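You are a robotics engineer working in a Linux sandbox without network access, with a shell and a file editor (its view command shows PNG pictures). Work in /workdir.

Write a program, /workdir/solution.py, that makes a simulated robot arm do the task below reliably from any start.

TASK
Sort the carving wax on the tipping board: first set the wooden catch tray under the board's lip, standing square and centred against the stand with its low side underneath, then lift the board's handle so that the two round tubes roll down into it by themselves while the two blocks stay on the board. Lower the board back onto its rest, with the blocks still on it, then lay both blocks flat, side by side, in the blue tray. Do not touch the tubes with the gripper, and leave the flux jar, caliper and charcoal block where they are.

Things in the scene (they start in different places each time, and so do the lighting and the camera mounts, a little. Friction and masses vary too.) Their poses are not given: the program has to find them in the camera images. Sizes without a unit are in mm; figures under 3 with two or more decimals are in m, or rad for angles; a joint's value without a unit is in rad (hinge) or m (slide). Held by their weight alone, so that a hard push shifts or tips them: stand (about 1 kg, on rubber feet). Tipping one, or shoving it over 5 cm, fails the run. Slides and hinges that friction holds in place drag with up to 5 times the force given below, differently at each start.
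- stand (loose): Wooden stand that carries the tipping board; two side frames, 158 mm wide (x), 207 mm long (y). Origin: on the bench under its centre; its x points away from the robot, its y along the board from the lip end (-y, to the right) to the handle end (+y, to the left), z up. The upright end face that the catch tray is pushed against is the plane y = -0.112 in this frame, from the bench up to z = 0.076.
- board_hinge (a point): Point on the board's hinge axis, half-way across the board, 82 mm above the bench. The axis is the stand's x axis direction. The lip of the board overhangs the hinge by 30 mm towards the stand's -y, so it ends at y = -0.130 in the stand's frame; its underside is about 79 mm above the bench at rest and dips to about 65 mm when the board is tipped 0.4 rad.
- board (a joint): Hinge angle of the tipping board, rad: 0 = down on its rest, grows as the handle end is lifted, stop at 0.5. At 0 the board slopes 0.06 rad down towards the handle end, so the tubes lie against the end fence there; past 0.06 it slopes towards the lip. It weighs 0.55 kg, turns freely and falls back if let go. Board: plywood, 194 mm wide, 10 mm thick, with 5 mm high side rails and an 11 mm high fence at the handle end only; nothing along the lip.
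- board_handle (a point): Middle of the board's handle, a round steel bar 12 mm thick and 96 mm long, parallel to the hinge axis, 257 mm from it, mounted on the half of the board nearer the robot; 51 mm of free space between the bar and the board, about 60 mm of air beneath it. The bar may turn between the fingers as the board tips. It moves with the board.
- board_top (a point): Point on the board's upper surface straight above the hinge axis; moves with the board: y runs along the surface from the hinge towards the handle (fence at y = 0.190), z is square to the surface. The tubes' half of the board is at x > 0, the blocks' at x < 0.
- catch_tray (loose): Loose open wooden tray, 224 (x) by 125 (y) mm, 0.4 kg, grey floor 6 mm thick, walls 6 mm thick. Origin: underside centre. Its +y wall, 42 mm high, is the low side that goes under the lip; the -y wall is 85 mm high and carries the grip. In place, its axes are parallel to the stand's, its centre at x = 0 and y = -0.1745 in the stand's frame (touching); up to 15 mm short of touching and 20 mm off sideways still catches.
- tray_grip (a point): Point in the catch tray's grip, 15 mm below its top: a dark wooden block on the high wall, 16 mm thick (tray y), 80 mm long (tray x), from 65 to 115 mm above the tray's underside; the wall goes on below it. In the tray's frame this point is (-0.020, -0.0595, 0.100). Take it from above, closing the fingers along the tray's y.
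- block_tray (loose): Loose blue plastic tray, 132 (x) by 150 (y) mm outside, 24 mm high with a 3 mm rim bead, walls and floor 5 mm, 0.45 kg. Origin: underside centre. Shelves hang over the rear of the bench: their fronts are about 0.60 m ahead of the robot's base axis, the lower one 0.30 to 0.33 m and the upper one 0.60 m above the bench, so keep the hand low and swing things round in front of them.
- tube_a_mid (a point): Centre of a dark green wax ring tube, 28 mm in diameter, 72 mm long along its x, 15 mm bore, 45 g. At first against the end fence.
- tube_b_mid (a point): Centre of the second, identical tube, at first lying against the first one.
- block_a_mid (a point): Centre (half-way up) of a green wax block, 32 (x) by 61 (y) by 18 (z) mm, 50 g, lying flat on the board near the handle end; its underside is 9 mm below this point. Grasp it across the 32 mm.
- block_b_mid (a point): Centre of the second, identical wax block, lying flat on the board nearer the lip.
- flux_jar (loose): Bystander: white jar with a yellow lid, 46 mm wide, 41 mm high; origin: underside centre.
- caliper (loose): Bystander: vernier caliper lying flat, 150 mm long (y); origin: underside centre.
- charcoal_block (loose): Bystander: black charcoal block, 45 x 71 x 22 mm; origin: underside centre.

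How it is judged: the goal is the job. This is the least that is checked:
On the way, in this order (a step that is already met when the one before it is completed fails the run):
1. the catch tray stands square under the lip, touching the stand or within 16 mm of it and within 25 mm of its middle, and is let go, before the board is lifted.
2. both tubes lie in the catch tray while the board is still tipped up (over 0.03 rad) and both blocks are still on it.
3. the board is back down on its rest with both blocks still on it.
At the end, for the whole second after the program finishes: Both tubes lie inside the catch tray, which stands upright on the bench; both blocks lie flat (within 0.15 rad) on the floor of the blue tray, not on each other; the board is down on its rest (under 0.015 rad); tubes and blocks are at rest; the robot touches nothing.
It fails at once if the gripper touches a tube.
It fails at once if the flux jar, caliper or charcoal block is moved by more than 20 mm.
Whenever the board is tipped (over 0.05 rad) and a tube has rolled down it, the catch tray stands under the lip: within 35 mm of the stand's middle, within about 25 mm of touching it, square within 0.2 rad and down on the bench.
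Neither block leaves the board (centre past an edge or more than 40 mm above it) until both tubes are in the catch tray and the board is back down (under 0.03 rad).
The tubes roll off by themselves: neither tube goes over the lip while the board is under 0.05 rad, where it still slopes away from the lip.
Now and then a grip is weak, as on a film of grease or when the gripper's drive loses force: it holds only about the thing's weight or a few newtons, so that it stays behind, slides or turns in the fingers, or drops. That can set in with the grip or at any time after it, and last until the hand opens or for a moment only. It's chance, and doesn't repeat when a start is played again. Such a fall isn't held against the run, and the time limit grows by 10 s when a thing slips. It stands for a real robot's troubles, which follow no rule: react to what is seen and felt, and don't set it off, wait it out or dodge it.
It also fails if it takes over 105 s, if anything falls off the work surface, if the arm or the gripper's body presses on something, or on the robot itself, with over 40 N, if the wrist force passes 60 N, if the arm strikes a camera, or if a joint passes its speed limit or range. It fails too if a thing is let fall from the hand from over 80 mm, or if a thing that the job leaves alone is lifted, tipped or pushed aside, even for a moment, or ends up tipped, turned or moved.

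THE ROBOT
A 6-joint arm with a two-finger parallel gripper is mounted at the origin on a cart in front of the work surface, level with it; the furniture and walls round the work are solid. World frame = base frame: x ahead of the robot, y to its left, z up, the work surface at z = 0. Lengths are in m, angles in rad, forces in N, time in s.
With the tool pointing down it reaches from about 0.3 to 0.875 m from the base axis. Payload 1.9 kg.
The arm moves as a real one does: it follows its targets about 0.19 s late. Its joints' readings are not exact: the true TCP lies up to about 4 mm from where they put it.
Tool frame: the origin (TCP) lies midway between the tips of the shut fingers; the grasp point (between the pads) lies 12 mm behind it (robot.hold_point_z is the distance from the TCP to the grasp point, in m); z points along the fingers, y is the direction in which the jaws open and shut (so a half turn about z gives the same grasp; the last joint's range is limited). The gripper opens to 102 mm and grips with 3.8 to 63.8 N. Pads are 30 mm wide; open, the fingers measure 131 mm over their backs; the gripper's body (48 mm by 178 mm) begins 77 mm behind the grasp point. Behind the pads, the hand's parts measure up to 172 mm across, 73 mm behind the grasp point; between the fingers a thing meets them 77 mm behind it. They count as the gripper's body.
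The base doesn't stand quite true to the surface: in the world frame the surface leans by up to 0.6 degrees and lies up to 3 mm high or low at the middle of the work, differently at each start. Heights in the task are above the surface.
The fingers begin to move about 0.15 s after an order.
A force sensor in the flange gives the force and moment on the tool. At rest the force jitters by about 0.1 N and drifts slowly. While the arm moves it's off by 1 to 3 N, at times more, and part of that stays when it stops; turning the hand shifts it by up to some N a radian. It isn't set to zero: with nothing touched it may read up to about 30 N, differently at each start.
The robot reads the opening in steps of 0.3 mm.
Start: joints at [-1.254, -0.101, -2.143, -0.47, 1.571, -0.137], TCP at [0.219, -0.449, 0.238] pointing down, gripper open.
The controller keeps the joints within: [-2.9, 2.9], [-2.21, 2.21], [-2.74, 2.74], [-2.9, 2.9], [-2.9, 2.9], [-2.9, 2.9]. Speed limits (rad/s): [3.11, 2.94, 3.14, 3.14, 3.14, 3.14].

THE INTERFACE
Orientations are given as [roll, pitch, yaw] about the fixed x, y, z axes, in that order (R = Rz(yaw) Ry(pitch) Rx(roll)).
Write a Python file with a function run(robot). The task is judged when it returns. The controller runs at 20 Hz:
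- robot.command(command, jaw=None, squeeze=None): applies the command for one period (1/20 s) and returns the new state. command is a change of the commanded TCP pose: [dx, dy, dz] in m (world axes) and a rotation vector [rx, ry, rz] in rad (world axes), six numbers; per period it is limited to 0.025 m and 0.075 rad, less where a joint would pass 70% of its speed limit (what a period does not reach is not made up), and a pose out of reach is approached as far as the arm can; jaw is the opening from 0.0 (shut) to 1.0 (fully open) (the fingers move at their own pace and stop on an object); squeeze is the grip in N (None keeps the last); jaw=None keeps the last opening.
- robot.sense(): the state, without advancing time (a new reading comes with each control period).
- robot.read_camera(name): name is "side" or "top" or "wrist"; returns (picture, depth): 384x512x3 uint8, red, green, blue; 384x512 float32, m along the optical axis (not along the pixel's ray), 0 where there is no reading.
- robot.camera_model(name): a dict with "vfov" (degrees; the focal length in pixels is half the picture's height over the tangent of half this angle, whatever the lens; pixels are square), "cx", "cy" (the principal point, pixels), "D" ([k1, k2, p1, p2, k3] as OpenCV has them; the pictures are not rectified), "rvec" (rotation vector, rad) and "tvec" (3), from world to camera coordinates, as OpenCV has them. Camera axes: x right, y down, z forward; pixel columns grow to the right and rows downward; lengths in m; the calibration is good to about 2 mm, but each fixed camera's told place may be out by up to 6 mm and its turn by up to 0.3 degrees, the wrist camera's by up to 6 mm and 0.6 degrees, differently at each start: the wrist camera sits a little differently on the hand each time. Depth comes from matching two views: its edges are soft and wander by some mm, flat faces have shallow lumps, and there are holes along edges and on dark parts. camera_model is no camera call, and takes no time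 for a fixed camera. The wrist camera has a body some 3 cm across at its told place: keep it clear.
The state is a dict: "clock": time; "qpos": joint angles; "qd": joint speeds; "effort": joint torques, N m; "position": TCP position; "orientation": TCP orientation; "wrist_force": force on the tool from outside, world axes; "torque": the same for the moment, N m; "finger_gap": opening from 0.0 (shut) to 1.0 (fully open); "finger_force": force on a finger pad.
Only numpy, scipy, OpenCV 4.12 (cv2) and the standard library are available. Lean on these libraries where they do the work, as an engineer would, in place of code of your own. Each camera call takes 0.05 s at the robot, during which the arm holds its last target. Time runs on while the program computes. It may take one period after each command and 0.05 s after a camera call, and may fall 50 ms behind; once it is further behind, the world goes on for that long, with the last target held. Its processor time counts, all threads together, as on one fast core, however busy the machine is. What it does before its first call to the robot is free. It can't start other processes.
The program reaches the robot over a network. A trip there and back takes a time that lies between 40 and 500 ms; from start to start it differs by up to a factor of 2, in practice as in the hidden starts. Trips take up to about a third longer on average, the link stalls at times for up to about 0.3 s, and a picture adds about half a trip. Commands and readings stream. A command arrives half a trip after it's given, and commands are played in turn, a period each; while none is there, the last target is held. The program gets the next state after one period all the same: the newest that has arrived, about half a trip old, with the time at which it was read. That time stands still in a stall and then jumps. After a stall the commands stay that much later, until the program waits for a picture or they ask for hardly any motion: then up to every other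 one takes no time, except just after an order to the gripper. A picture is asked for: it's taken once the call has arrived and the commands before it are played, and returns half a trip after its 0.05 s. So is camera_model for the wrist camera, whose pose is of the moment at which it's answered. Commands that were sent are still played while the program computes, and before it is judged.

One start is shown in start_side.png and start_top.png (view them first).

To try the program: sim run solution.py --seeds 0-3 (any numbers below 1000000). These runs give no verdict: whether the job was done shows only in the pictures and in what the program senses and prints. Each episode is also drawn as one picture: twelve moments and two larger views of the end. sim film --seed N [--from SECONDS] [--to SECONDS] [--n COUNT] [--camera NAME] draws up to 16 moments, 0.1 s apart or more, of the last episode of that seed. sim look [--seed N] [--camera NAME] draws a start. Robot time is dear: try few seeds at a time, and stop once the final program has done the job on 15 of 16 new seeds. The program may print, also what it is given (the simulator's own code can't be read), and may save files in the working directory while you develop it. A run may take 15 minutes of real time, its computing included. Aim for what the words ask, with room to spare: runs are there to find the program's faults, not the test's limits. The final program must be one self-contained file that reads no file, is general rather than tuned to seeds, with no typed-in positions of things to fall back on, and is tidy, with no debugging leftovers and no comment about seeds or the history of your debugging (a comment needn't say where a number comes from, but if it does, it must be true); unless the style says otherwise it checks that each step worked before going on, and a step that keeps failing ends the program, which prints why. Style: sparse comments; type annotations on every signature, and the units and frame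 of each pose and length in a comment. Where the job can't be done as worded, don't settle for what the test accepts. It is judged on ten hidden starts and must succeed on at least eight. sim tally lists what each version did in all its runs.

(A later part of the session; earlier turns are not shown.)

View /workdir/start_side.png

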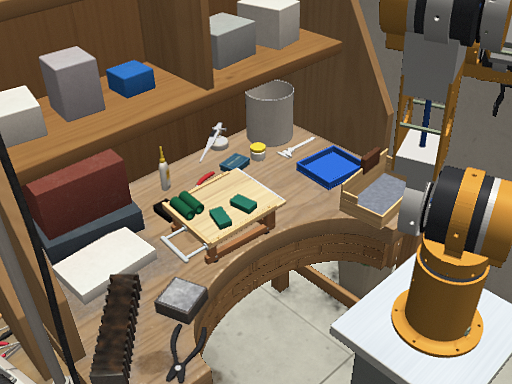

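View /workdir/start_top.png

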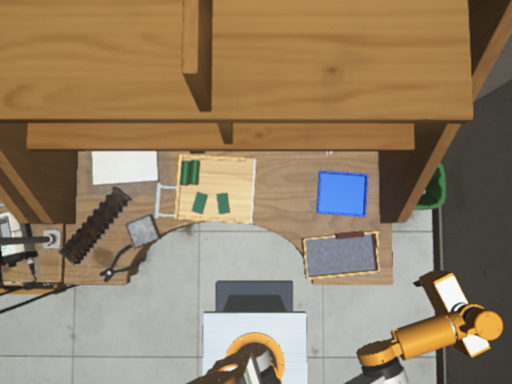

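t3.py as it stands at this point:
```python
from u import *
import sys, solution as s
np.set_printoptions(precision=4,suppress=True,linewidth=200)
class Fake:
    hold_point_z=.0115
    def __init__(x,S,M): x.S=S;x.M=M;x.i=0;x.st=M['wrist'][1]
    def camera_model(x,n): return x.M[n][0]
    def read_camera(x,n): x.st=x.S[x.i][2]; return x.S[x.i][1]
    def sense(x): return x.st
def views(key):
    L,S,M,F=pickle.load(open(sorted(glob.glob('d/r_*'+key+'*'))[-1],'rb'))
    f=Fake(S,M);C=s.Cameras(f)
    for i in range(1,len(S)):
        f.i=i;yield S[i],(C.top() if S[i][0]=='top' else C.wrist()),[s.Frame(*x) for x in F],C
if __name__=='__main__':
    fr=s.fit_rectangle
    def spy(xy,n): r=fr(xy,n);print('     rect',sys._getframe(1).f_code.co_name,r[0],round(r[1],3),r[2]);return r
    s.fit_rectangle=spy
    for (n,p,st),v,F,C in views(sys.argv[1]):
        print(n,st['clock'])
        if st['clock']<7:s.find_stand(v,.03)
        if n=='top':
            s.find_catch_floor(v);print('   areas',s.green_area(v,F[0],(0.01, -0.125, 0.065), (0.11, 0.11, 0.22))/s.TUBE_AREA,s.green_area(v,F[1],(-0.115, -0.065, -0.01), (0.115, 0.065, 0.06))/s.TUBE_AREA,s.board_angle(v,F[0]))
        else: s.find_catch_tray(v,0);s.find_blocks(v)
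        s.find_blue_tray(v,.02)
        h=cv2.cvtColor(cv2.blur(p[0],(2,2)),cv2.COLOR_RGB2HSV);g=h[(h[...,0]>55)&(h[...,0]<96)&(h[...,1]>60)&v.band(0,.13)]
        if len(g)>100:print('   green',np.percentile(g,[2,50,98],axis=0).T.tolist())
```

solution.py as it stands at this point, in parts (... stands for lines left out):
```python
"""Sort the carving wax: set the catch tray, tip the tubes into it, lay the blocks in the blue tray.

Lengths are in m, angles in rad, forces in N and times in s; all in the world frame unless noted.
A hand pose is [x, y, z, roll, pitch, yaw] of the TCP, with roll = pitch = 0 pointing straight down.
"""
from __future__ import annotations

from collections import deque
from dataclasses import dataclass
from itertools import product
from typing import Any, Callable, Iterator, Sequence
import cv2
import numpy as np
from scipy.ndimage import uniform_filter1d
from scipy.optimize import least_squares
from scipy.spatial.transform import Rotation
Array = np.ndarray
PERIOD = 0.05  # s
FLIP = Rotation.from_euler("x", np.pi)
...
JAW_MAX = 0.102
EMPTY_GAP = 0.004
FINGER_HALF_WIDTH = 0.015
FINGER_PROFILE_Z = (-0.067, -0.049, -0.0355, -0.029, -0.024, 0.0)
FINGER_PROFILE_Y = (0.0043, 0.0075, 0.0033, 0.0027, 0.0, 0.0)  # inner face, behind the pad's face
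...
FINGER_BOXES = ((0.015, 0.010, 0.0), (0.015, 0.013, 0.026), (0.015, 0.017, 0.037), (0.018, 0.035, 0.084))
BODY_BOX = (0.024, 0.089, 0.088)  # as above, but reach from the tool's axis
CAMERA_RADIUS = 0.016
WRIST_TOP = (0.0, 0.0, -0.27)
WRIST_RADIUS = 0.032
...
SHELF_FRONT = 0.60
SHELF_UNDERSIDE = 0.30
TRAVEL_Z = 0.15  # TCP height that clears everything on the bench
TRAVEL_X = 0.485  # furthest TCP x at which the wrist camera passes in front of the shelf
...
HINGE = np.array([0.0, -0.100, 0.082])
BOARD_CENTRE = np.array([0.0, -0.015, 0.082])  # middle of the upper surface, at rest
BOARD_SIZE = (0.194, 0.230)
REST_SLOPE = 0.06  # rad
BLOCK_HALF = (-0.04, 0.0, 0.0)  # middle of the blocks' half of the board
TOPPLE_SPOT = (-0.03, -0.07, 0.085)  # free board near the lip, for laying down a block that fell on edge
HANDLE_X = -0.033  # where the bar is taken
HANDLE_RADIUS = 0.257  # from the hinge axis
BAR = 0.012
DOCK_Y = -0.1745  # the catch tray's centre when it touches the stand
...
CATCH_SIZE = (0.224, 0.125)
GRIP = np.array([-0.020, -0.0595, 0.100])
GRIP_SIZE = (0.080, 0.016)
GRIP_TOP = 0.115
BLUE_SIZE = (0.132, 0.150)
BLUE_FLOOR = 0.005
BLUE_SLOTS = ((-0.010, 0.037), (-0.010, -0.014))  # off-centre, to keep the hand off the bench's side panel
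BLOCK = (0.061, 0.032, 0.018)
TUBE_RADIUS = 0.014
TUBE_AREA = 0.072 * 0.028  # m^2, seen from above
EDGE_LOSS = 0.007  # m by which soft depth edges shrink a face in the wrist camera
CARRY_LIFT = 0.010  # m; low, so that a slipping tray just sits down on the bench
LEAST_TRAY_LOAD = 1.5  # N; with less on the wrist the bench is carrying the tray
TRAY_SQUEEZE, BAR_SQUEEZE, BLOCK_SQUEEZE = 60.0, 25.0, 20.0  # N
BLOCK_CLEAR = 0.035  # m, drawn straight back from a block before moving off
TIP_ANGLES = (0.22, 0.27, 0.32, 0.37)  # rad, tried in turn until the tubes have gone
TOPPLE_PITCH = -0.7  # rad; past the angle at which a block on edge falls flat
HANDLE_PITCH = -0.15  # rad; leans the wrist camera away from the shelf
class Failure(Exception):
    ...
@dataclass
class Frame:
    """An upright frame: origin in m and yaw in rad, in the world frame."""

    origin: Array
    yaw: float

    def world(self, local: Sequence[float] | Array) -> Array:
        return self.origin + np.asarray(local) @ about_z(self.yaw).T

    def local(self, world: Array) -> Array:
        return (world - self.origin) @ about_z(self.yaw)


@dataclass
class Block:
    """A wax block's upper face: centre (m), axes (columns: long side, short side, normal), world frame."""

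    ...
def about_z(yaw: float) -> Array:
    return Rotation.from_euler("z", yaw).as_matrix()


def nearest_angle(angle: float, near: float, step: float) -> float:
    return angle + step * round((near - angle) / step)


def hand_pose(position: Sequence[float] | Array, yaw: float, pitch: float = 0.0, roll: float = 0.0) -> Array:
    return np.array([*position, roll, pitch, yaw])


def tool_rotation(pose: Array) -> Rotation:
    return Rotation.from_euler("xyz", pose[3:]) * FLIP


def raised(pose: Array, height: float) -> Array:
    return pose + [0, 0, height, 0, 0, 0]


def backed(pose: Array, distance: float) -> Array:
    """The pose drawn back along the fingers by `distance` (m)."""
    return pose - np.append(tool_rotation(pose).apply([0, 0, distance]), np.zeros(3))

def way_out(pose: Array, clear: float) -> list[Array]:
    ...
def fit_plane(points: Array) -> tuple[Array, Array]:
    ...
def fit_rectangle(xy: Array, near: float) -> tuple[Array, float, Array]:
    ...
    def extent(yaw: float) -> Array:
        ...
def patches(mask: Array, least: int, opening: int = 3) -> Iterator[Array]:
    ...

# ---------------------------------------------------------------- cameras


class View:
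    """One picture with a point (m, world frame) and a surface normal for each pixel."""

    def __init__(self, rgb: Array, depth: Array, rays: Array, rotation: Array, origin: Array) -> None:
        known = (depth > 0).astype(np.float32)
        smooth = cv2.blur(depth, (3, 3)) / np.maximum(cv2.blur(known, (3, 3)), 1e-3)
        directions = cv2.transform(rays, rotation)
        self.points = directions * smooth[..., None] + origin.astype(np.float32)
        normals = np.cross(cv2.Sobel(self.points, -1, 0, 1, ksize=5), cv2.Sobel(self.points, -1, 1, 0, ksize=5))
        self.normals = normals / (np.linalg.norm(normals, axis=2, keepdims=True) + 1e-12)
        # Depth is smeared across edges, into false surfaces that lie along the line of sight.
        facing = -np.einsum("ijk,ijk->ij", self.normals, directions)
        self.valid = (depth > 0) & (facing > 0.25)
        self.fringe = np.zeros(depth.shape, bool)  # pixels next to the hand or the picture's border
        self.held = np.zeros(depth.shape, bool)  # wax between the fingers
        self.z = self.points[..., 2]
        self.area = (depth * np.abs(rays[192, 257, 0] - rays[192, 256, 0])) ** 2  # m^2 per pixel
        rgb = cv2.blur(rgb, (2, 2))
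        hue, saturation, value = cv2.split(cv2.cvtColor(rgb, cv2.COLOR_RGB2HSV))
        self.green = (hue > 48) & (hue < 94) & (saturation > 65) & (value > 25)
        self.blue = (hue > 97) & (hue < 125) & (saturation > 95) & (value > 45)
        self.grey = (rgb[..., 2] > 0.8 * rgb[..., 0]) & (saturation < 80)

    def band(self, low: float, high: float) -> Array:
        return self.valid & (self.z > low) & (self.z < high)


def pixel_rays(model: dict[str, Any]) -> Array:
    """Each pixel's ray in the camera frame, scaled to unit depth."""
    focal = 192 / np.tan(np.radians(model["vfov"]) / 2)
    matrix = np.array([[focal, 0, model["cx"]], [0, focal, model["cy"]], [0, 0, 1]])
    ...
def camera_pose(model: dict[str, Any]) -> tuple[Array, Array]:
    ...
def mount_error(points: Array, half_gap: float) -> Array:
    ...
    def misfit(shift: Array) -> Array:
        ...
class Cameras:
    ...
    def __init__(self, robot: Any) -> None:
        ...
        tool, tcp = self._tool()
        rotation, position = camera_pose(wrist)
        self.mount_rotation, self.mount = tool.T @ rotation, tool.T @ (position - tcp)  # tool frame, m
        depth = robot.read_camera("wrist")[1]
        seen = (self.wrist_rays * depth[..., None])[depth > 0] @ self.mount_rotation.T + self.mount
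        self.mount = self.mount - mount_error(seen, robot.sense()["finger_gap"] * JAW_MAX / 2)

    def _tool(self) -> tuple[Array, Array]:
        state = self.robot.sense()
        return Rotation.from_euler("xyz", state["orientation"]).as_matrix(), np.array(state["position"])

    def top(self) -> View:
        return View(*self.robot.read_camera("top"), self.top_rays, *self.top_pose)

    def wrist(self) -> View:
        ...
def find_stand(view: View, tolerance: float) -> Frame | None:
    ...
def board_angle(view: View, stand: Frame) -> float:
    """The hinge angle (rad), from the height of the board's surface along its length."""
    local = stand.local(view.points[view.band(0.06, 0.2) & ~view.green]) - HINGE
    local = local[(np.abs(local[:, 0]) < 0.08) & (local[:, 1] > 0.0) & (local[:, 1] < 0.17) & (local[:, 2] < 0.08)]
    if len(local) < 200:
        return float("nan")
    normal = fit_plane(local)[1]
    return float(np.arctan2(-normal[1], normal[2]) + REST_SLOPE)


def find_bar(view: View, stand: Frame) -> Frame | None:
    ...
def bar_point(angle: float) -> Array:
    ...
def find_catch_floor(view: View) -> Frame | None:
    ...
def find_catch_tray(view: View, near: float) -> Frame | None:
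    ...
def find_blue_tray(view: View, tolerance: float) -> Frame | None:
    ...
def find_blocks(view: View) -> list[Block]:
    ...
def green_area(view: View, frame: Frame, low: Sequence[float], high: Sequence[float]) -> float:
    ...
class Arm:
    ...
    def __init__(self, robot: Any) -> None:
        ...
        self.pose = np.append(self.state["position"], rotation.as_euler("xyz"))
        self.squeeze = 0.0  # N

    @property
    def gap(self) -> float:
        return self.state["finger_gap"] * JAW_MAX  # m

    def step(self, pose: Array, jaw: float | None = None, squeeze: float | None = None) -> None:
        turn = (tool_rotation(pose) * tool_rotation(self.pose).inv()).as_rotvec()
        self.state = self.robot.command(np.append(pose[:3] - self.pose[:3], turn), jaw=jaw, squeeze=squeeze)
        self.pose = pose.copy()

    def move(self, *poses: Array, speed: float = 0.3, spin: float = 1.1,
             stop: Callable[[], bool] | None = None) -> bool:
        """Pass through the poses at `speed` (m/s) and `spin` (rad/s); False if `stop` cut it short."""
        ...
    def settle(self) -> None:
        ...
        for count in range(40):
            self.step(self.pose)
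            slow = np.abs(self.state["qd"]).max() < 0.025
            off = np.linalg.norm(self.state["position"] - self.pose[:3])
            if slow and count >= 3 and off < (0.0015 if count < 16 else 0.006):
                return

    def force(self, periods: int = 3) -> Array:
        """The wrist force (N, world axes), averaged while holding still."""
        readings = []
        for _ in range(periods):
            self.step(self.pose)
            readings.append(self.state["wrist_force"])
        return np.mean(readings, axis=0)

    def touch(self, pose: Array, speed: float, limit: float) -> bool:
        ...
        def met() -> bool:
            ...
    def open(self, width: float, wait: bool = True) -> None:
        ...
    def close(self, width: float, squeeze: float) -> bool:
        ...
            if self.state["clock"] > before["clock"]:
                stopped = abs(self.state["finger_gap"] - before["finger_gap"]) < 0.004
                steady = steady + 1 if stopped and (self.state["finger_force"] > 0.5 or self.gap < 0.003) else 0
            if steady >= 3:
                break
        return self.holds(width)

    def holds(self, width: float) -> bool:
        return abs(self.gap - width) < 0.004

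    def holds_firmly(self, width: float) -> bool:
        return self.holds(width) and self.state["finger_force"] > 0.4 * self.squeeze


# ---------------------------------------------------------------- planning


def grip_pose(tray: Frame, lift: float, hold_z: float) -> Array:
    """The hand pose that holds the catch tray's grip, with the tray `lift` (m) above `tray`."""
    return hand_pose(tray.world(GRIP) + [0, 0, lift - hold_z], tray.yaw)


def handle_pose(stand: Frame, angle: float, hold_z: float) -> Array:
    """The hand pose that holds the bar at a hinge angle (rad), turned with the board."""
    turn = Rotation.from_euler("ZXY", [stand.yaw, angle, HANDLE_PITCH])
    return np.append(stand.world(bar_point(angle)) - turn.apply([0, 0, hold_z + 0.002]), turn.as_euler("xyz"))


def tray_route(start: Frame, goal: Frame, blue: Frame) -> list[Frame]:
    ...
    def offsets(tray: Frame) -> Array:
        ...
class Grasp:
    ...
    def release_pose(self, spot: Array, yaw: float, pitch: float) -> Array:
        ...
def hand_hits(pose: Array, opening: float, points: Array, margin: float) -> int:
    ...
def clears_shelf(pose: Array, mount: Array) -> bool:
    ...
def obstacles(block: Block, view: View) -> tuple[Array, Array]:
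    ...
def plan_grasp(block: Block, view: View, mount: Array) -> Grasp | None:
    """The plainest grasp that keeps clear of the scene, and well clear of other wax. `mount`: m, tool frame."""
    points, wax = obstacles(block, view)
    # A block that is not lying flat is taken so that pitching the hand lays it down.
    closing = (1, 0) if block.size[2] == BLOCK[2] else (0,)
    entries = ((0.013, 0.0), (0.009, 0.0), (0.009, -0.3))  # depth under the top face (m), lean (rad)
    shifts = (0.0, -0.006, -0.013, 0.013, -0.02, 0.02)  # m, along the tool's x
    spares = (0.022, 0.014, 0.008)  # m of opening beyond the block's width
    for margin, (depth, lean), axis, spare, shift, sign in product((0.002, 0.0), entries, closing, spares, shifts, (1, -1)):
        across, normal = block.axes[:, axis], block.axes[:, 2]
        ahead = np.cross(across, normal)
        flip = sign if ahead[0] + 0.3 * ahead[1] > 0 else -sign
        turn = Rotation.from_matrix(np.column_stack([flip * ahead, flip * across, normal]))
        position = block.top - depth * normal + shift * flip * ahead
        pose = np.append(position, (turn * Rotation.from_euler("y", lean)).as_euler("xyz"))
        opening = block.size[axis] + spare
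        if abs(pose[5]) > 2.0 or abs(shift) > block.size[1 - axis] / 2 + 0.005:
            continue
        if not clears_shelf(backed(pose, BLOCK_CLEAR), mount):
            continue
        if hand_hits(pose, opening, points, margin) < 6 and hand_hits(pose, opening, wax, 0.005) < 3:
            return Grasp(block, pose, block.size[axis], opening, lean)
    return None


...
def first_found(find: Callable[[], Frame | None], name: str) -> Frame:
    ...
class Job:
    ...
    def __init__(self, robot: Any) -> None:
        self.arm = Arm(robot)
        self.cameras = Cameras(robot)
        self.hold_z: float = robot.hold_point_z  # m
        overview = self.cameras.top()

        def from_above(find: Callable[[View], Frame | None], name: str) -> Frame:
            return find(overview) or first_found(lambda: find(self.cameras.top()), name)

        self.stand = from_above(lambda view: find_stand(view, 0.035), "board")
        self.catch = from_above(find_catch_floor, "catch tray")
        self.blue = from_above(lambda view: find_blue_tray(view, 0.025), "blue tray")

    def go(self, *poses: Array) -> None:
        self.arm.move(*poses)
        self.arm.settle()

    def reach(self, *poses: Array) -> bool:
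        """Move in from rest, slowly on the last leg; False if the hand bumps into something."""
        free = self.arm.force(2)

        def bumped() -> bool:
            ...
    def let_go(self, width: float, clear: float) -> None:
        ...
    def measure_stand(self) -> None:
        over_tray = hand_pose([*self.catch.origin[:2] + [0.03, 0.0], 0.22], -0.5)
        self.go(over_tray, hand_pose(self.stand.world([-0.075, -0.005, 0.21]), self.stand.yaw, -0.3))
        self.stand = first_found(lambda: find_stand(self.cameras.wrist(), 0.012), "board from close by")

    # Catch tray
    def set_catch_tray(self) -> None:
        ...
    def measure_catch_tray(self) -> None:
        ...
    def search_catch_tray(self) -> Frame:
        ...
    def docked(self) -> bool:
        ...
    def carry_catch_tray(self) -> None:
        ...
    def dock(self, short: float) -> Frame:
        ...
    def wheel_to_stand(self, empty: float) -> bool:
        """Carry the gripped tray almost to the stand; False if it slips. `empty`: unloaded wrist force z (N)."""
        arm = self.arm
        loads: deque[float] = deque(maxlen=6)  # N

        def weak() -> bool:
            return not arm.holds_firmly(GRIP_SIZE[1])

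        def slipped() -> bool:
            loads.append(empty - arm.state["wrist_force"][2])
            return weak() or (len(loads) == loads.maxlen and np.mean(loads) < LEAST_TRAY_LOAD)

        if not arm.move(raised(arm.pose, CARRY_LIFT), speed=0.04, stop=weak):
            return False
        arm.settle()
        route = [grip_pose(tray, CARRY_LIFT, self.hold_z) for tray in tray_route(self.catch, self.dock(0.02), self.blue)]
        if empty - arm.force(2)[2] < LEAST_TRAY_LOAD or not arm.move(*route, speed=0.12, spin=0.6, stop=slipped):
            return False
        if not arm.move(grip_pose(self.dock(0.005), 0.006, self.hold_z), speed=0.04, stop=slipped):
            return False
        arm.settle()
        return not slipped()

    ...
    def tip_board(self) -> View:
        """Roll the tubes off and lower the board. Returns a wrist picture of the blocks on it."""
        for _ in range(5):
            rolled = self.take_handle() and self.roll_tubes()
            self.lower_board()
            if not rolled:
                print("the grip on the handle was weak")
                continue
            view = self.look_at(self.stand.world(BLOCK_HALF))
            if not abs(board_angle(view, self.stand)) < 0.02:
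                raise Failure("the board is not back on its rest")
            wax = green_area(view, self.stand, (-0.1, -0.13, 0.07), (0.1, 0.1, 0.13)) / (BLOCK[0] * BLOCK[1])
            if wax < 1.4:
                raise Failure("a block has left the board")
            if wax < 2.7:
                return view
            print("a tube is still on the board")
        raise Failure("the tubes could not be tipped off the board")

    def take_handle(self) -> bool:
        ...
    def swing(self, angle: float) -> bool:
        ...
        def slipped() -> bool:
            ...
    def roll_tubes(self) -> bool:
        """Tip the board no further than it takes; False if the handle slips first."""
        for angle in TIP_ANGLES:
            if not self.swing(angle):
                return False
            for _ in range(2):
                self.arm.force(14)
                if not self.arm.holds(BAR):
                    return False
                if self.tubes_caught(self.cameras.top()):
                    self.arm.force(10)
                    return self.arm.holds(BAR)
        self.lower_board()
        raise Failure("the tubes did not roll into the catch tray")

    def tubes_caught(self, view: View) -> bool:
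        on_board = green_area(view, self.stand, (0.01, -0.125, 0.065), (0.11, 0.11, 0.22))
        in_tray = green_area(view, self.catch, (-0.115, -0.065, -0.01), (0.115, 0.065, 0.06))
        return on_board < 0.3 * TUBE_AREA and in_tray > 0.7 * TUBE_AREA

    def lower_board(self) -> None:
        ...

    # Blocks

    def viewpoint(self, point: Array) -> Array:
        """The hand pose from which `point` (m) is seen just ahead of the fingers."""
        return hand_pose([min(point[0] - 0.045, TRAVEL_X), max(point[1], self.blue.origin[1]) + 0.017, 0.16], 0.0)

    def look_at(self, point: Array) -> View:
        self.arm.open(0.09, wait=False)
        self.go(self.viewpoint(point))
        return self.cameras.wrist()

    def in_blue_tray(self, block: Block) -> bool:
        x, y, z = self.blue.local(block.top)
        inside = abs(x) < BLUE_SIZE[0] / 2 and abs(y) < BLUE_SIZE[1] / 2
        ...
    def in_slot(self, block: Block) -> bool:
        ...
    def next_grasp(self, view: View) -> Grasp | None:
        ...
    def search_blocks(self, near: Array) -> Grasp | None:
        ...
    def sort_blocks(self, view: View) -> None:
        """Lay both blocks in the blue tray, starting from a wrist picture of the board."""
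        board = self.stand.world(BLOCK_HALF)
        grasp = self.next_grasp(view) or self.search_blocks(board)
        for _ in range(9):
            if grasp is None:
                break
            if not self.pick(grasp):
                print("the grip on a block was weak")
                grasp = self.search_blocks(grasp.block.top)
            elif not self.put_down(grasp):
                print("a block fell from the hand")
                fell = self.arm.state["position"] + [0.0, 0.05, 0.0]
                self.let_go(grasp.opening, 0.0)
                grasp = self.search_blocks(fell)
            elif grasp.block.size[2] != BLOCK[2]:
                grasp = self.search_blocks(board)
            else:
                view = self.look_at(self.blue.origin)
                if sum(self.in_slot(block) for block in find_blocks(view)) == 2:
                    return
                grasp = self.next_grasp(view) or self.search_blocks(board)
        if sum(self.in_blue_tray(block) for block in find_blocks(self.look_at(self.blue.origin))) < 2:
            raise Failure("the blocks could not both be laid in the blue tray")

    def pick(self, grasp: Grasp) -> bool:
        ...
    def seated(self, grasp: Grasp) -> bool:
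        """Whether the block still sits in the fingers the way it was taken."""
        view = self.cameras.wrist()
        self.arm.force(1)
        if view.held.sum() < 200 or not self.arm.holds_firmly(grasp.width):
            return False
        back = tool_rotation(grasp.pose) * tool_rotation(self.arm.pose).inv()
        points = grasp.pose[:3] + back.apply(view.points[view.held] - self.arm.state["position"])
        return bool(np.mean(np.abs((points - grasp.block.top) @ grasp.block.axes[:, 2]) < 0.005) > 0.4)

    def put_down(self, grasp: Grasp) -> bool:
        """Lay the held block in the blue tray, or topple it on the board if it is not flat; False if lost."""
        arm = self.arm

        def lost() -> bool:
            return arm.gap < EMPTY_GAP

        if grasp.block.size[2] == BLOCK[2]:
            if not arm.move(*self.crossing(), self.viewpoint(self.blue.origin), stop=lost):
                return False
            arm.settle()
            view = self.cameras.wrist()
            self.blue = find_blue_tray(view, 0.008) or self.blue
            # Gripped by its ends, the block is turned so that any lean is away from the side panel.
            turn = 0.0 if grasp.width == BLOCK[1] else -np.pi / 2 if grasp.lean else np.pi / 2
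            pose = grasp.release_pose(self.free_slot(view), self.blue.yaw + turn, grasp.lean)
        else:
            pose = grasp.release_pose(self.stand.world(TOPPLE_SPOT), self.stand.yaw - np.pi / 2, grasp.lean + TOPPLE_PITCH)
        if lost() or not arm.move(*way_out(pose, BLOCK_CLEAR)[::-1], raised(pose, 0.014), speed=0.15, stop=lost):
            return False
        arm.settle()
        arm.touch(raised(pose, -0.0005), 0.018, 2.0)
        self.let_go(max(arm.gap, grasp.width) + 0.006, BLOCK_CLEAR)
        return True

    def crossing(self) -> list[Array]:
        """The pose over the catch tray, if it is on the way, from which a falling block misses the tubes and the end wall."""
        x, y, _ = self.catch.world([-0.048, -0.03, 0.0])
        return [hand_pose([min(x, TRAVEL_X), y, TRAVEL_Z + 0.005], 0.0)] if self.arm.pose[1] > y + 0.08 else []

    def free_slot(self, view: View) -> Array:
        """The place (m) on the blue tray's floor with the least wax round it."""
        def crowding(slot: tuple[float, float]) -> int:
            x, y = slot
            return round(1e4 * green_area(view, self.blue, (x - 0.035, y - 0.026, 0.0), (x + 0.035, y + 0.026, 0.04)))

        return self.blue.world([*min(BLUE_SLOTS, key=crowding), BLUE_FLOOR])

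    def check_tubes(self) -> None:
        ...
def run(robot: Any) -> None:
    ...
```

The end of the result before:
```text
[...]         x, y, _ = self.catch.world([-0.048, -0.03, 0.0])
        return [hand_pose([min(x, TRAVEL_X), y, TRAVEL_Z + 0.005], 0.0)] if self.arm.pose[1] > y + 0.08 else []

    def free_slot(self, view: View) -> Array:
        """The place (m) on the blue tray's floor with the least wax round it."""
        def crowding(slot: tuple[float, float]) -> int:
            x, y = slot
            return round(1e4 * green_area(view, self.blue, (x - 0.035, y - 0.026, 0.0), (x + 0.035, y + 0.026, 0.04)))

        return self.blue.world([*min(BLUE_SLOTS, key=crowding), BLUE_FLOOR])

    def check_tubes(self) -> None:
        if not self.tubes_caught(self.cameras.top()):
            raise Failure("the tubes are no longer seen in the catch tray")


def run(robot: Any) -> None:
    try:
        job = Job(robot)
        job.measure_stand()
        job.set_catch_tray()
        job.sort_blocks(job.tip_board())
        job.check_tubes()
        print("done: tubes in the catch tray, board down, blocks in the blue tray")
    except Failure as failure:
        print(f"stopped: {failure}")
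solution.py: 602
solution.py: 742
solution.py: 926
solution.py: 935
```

```bash
cd /workdir; python3 - <<'E'
s=open('solution.py').read()
def rep(a,b):
    global s
    assert s.count(a)==1,(s.count(a),a)
    s=s.replace(a,b)
rep('''        self.stand = first_found(lambda: find_stand(self.cameras.wrist(), 0.012), "board from close by")
''','''        self.stand = first_found(lambda: find_stand(self.cameras.wrist(), 0.012), "board from close by")
        self.rest_angle = board_angle(self.cameras.wrist(), self.stand)
''')
rep("        overview = self.cameras.top()\n","        self.rest_angle = 0.0  # rad, as the wrist camera reads the resting board\n        overview = self.cameras.top()\n")
rep("abs(board_angle(view, self.stand)) < 0.02:","abs(board_angle(view, self.stand) - self.rest_angle) < 0.015:")
rep("                self.let_go(grasp.opening, 0.0)\n","                self.arm.move(*way_out(self.arm.pose, 0.0), speed=0.15)\n")
rep('''    def force(self''','''    def wait(self, seconds: float) -> None:
        for _ in range(round(seconds / PERIOD)):
            self.step(self.pose)

    def force(self''')
rep("self.arm.force(14)","self.arm.wait(0.7)");rep("self.arm.force(10)","self.arm.wait(0.5)");rep("self.arm.force(1)","self.arm.wait(PERIOD)")
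rep("    for margin, (depth, lean), axis, spare, shift, sign in product((0.002, 0.0), entries, closing, spares, shifts, (1, -1)):\n",
"    margins = (0.002, 0.0)  # m\n    choices = product(margins, entries, closing, spares, shifts, (1, -1))\n    for margin, (depth, lean), axis, spare, shift, sign in choices:\n")
rep("        route = [grip_pose(tray, CARRY_LIFT, self.hold_z) for tray in tray_route(self.catch, self.dock(0.02), self.blue)]\n",
"        frames = tray_route(self.catch, self.dock(0.02), self.blue)\n        route = [grip_pose(tray, CARRY_LIFT, self.hold_z) for tray in frames]\n")
rep("            pose = grasp.release_pose(self.stand.world(TOPPLE_SPOT), self.stand.yaw - np.pi / 2, grasp.lean + TOPPLE_PITCH)\n",
"            spot = self.stand.world(TOPPLE_SPOT)\n            pose = grasp.release_pose(spot, self.stand.yaw - np.pi / 2, grasp.lean + TOPPLE_PITCH)\n")
rep('"""The pose over the catch tray, if it is on the way, from which a falling block misses the tubes and the end wall."""','"""The hand pose over the empty part of the catch tray, if that tray is on the way to the blue one."""')
rep('''Lengths are in m, angles in rad, forces in N and times in s; all in the world frame unless noted.
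A hand pose is [x, y, z, roll, pitch, yaw] of the TCP, with roll = pitch = 0 pointing straight down.
''','''Lengths are in m, angles in rad, forces in N and times in s; points are in the world frame unless noted.
A hand pose is the TCP's [x, y, z, roll, pitch, yaw] (m, rad, world frame); roll = pitch = 0 points straight down.
''')
rep("    def world(self, local: Sequence[float] | Array) -> Array:\n",'    def world(self, local: Sequence[float] | Array) -> Array:\n        """Points (m) from this frame to the world frame."""\n')
rep("    def local(self, world: Array) -> Array:\n",'    def local(self, world: Array) -> Array:\n        """Points (m) from the world frame to this frame."""\n')
rep("roll: float = 0.0) -> Array:\n    return np.array([*position, roll, pitch, yaw])","XX")
rep("pitch: float = 0.0, XX",'pitch: float = 0.0) -> Array:\n    """The hand pose at `position` (m, world frame) with that yaw and pitch (rad)."""\n    return np.array([*position, 0.0, pitch, yaw])')
rep("def tool_rotation(pose: Array) -> Rotation:\n",'def tool_rotation(pose: Array) -> Rotation:\n    """A hand pose\'s rotation, tool frame to world frame."""\n')
rep("def raised(pose: Array, height: float) -> Array:\n",'def raised(pose: Array, height: float) -> Array:\n    """The pose moved up the world\'s z by `height` (m)."""\n')
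rep("    def band(self, low: float, high: float) -> Array:\n",'    def band(self, low: float, high: float) -> Array:\n        """Pixels between two heights (m, world frame)."""\n')
rep("    def _tool(self) -> tuple[Array, Array]:\n",'    def _tool(self) -> tuple[Array, Array]:\n        """The tool\'s rotation and the TCP (m, world frame) as last read."""\n')
rep("squeeze: float | None = None) -> None:\n",'squeeze: float | None = None) -> None:\n        """Command a hand pose for one period, with `jaw` from 0 to 1 and `squeeze` in N."""\n')
rep("    def holds(self, width: float) -> bool:\n",'    def holds(self, width: float) -> bool:\n        """Whether the fingers are about `width` (m) apart."""\n')
rep("    def holds_firmly(self, width: float) -> bool:\n",'    def holds_firmly(self, width: float) -> bool:\n        """Whether they also press on that `width` (m) with a fair part of the ordered force."""\n')
rep("    def look_at(self, point: Array) -> View:\n",'    def look_at(self, point: Array) -> View:\n        """A wrist picture of the surroundings of `point` (m, world frame), with the hand open."""\n')
rep("    def go(self, *poses: Array) -> None:\n",'    def go(self, *poses: Array) -> None:\n        """Travel through hand poses and come to rest."""\n')
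rep('''with the tray `lift` (m) above `tray`."""''','''`lift` (m) above `tray`. `hold_z`: m, TCP to grasp point."""''')
rep('''at a hinge angle (rad), turned with the board."""''','''at a hinge angle (rad), turned with the board. `hold_z`: as above."""''')
rep("def __init__(self, rgb: Array, depth: Array, rays: Array, rotation: Array, origin: Array) -> None:\n",'def __init__(self, rgb: Array, depth: Array, rays: Array, rotation: Array, origin: Array) -> None:\n        """`depth` (m) and `rays` are in the camera frame; `rotation` and `origin` (m) put it in the world."""\n')
rep("        local = stand.local(view.points[view.band(0.06, 0.2)" if False else "    local = stand.local(view.points[view.band(0.06, 0.2) & ~view.green]) - HINGE\n","    local = stand.local(view.points[view.band(0.06, 0.2) & ~view.green]) - HINGE  # m, stand axes\n")
rep("        on_board = green_area(view, self.stand, (0.01,","        \"\"\"Whether the wax has gone from the tubes' half of the board and shows in the catch tray.\"\"\"\n        on_board = green_area(view, self.stand, (0.01,")
rep("        def crowding(slot: tuple[float, float]) -> int:\n            x, y = slot\n","\n        def crowding(slot: tuple[float, float]) -> int:\n            x, y = slot  # m, blue tray's frame\n")
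open('solution.py','w').write(s)
E
awk 'length>120{print FILENAME": "FNR}' solution.py; python3 -m pyflakes solution.py 2>&1 | head -3; python3 - <<'E'
from t3 import *
for key in '17267 13266 12937 14640 16307 13647'.split():
    a=[round(s.board_angle(v,F[0]),4) for (n,p,st),v,F,C in views(key) if n=='wrist' and abs(st['position'][1]-F[0].origin[1])<.03 and st['finger_gap']>.8 and st['position'][2]>.155]
    print(key,a)
E
sed -n 76,200p solution.py
```

```text
17267 [-0.0022, 0.0011, 0.0004, 0.0005, 0.001]
13266 [0.0011, 0.0011, 0.0011]
12937 [0.0038, 0.0059, 0.0055, 0.0056]
14640 [-0.0039, -0.0012, -0.0014]
16307 [0.0066, 0.0065, 0.0069, 0.0068]
13647 [0.0007, 0.0034, 0.0034]

class Failure(Exception):
    """A step that cannot be completed."""


# ---------------------------------------------------------------- geometry


@dataclass
class Frame:
    """An upright frame: origin in m and yaw in rad, in the world frame."""

    origin: Array
    yaw: float

    def world(self, local: Sequence[float] | Array) -> Array:
        """Points (m) from this frame to the world frame."""
        return self.origin + np.asarray(local) @ about_z(self.yaw).T

    def local(self, world: Array) -> Array:
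        """Points (m) from the world frame to this frame."""
        return (world - self.origin) @ about_z(self.yaw)


@dataclass
class Block:
    """A wax block's upper face: centre (m), axes (columns: long side, short side, normal), world frame."""

    top: Array
    axes: Array
    size: tuple[float, float, float]  # m, along those axes


def about_z(yaw: float) -> Array:
    return Rotation.from_euler("z", yaw).as_matrix()


def nearest_angle(angle: float, near: float, step: float) -> float:
    return angle + step * round((near - angle) / step)


def hand_pose(position: Sequence[float] | Array, yaw: float, pitch: float = 0.0) -> Array:
    """The hand pose at `position` (m, world frame) with that yaw and pitch (rad)."""
    return np.array([*position, 0.0, pitch, yaw])


def tool_rotation(pose: Array) -> Rotation:
    """A hand pose's rotation, tool frame to world frame."""
    return Rotation.from_euler("xyz", pose[3:]) * FLIP


def raised(pose: Array, height: float) -> Array:
    """The pose moved up the world's z by `height` (m)."""
    return pose + [0, 0, height, 0, 0, 0]


def backed(pose: Array, distance: float) -> Array:
    """The pose drawn back along the fingers by `distance` (m)."""
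    return pose - np.append(tool_rotation(pose).apply([0, 0, distance]), np.zeros(3))


def way_out(pose: Array, clear: float) -> list[Array]:
    """Poses that draw back by `clear` (m), come out from under the shelf and rise to travel height."""
    free = backed(pose, clear)
    x, y, z = min(free[0], TRAVEL_X), free[1], free[2]
    return [free, np.append([x, y, max(z, 0.10)], pose[3:]), hand_pose([x, y, max(z, TRAVEL_Z)], pose[5])]


def fit_plane(points: Array) -> tuple[Array, Array]:
    """Centre (m) and upward normal of the plane through most of the points."""
    kept = points[:: max(1, len(points) // 3000)]
    for _ in range(4):
        centre = kept.mean(axis=0)
        normal = np.linalg.eigh(np.cov(kept.T))[1][:, 0]
        off = np.abs((kept - centre) @ normal)
        kept = kept[off <= max(2.5 * np.median(off), 0.001)]
    return centre, normal * np.sign(normal[2])


def fit_rectangle(xy: Array, near: float) -> tuple[Array, float, Array]:
    """Centre (m), yaw within 45 degrees of `near`, and sides (m) of the tightest rectangle, bar strays."""
    xy = xy[:: max(1, len(xy) // 4000)]

    def extent(yaw: float) -> Array:
        return np.percentile(xy @ about_z(yaw)[:2, :2], [0.3, 99.7], axis=0)

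    yaw = nearest_angle(np.radians(cv2.minAreaRect(xy.astype(np.float32))[2]), near, np.pi / 2)
    for span in (0.08, 0.016):
        yaw = min(yaw + np.linspace(-span, span, 9), key=lambda a: np.diff(extent(a), axis=0).prod())
    low, high = extent(yaw)
    return about_z(yaw)[:2, :2] @ (low + high) / 2, float(yaw), high - low


def patches(mask: Array, least: int, opening: int = 3) -> Iterator[Array]:
    """Connected parts of an image mask with at least `least` pixels, largest first."""
    solid = cv2.morphologyEx(mask.astype(np.uint8), cv2.MORPH_CLOSE, np.ones((2, 2), np.uint8))
    solid = cv2.morphologyEx(solid, cv2.MORPH_OPEN, np.ones((opening, opening), np.uint8))
    _, labels, stats, _ = cv2.connectedComponentsWithStats(solid, connectivity=4)
    for label in np.argsort(-stats[1:, cv2.CC_STAT_AREA]) + 1:
        if stats[label, cv2.CC_STAT_AREA] >= least:
            yield (labels == label) & mask


# ---------------------------------------------------------------- cameras


class View:
    """One picture with a point (m, world frame) and a surface normal for each pixel."""

    def __init__(self, rgb: Array, depth: Array, rays: Array, rotation: Array, origin: Array) -> None:
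        """`depth` (m) and `rays` are in the camera frame; `rotation` and `origin` (m) put it in the world."""
        known = (depth > 0).astype(np.float32)
        smooth = cv2.blur(depth, (3, 3)) / np.maximum(cv2.blur(known, (3, 3)), 1e-3)
        directions = cv2.transform(rays, rotation)
        self.points = directions * smooth[..., None] + origin.astype(np.float32)
        normals = np.cross(cv2.Sobel(self.points, -1, 0, 1, ksize=5), cv2.Sobel(self.points, -1, 1, 0, ksize=5))
        self.normals = normals / (np.linalg.norm(normals, axis=2, keepdims=True) + 1e-12)
        # Depth is smeared across edges, into false surfaces that lie along the line of sight.
        facing = -np.einsum("ijk,ijk->ij", self.normals, directions)
        self.valid = (depth > 0) & (facing > 0.25)
        self.fringe = np.zeros(depth.shape, bool)  # pixels next to the hand or the picture's border
        self.held = np.zeros(depth.shape, bool)  # wax between the fingers
        self.z = self.points[..., 2]
        self.area = (depth * np.abs(rays[192, 257, 0] - rays[192, 256, 0])) ** 2  # m^2 per pixel
        rgb = cv2.blur(rgb, (2, 2))
```

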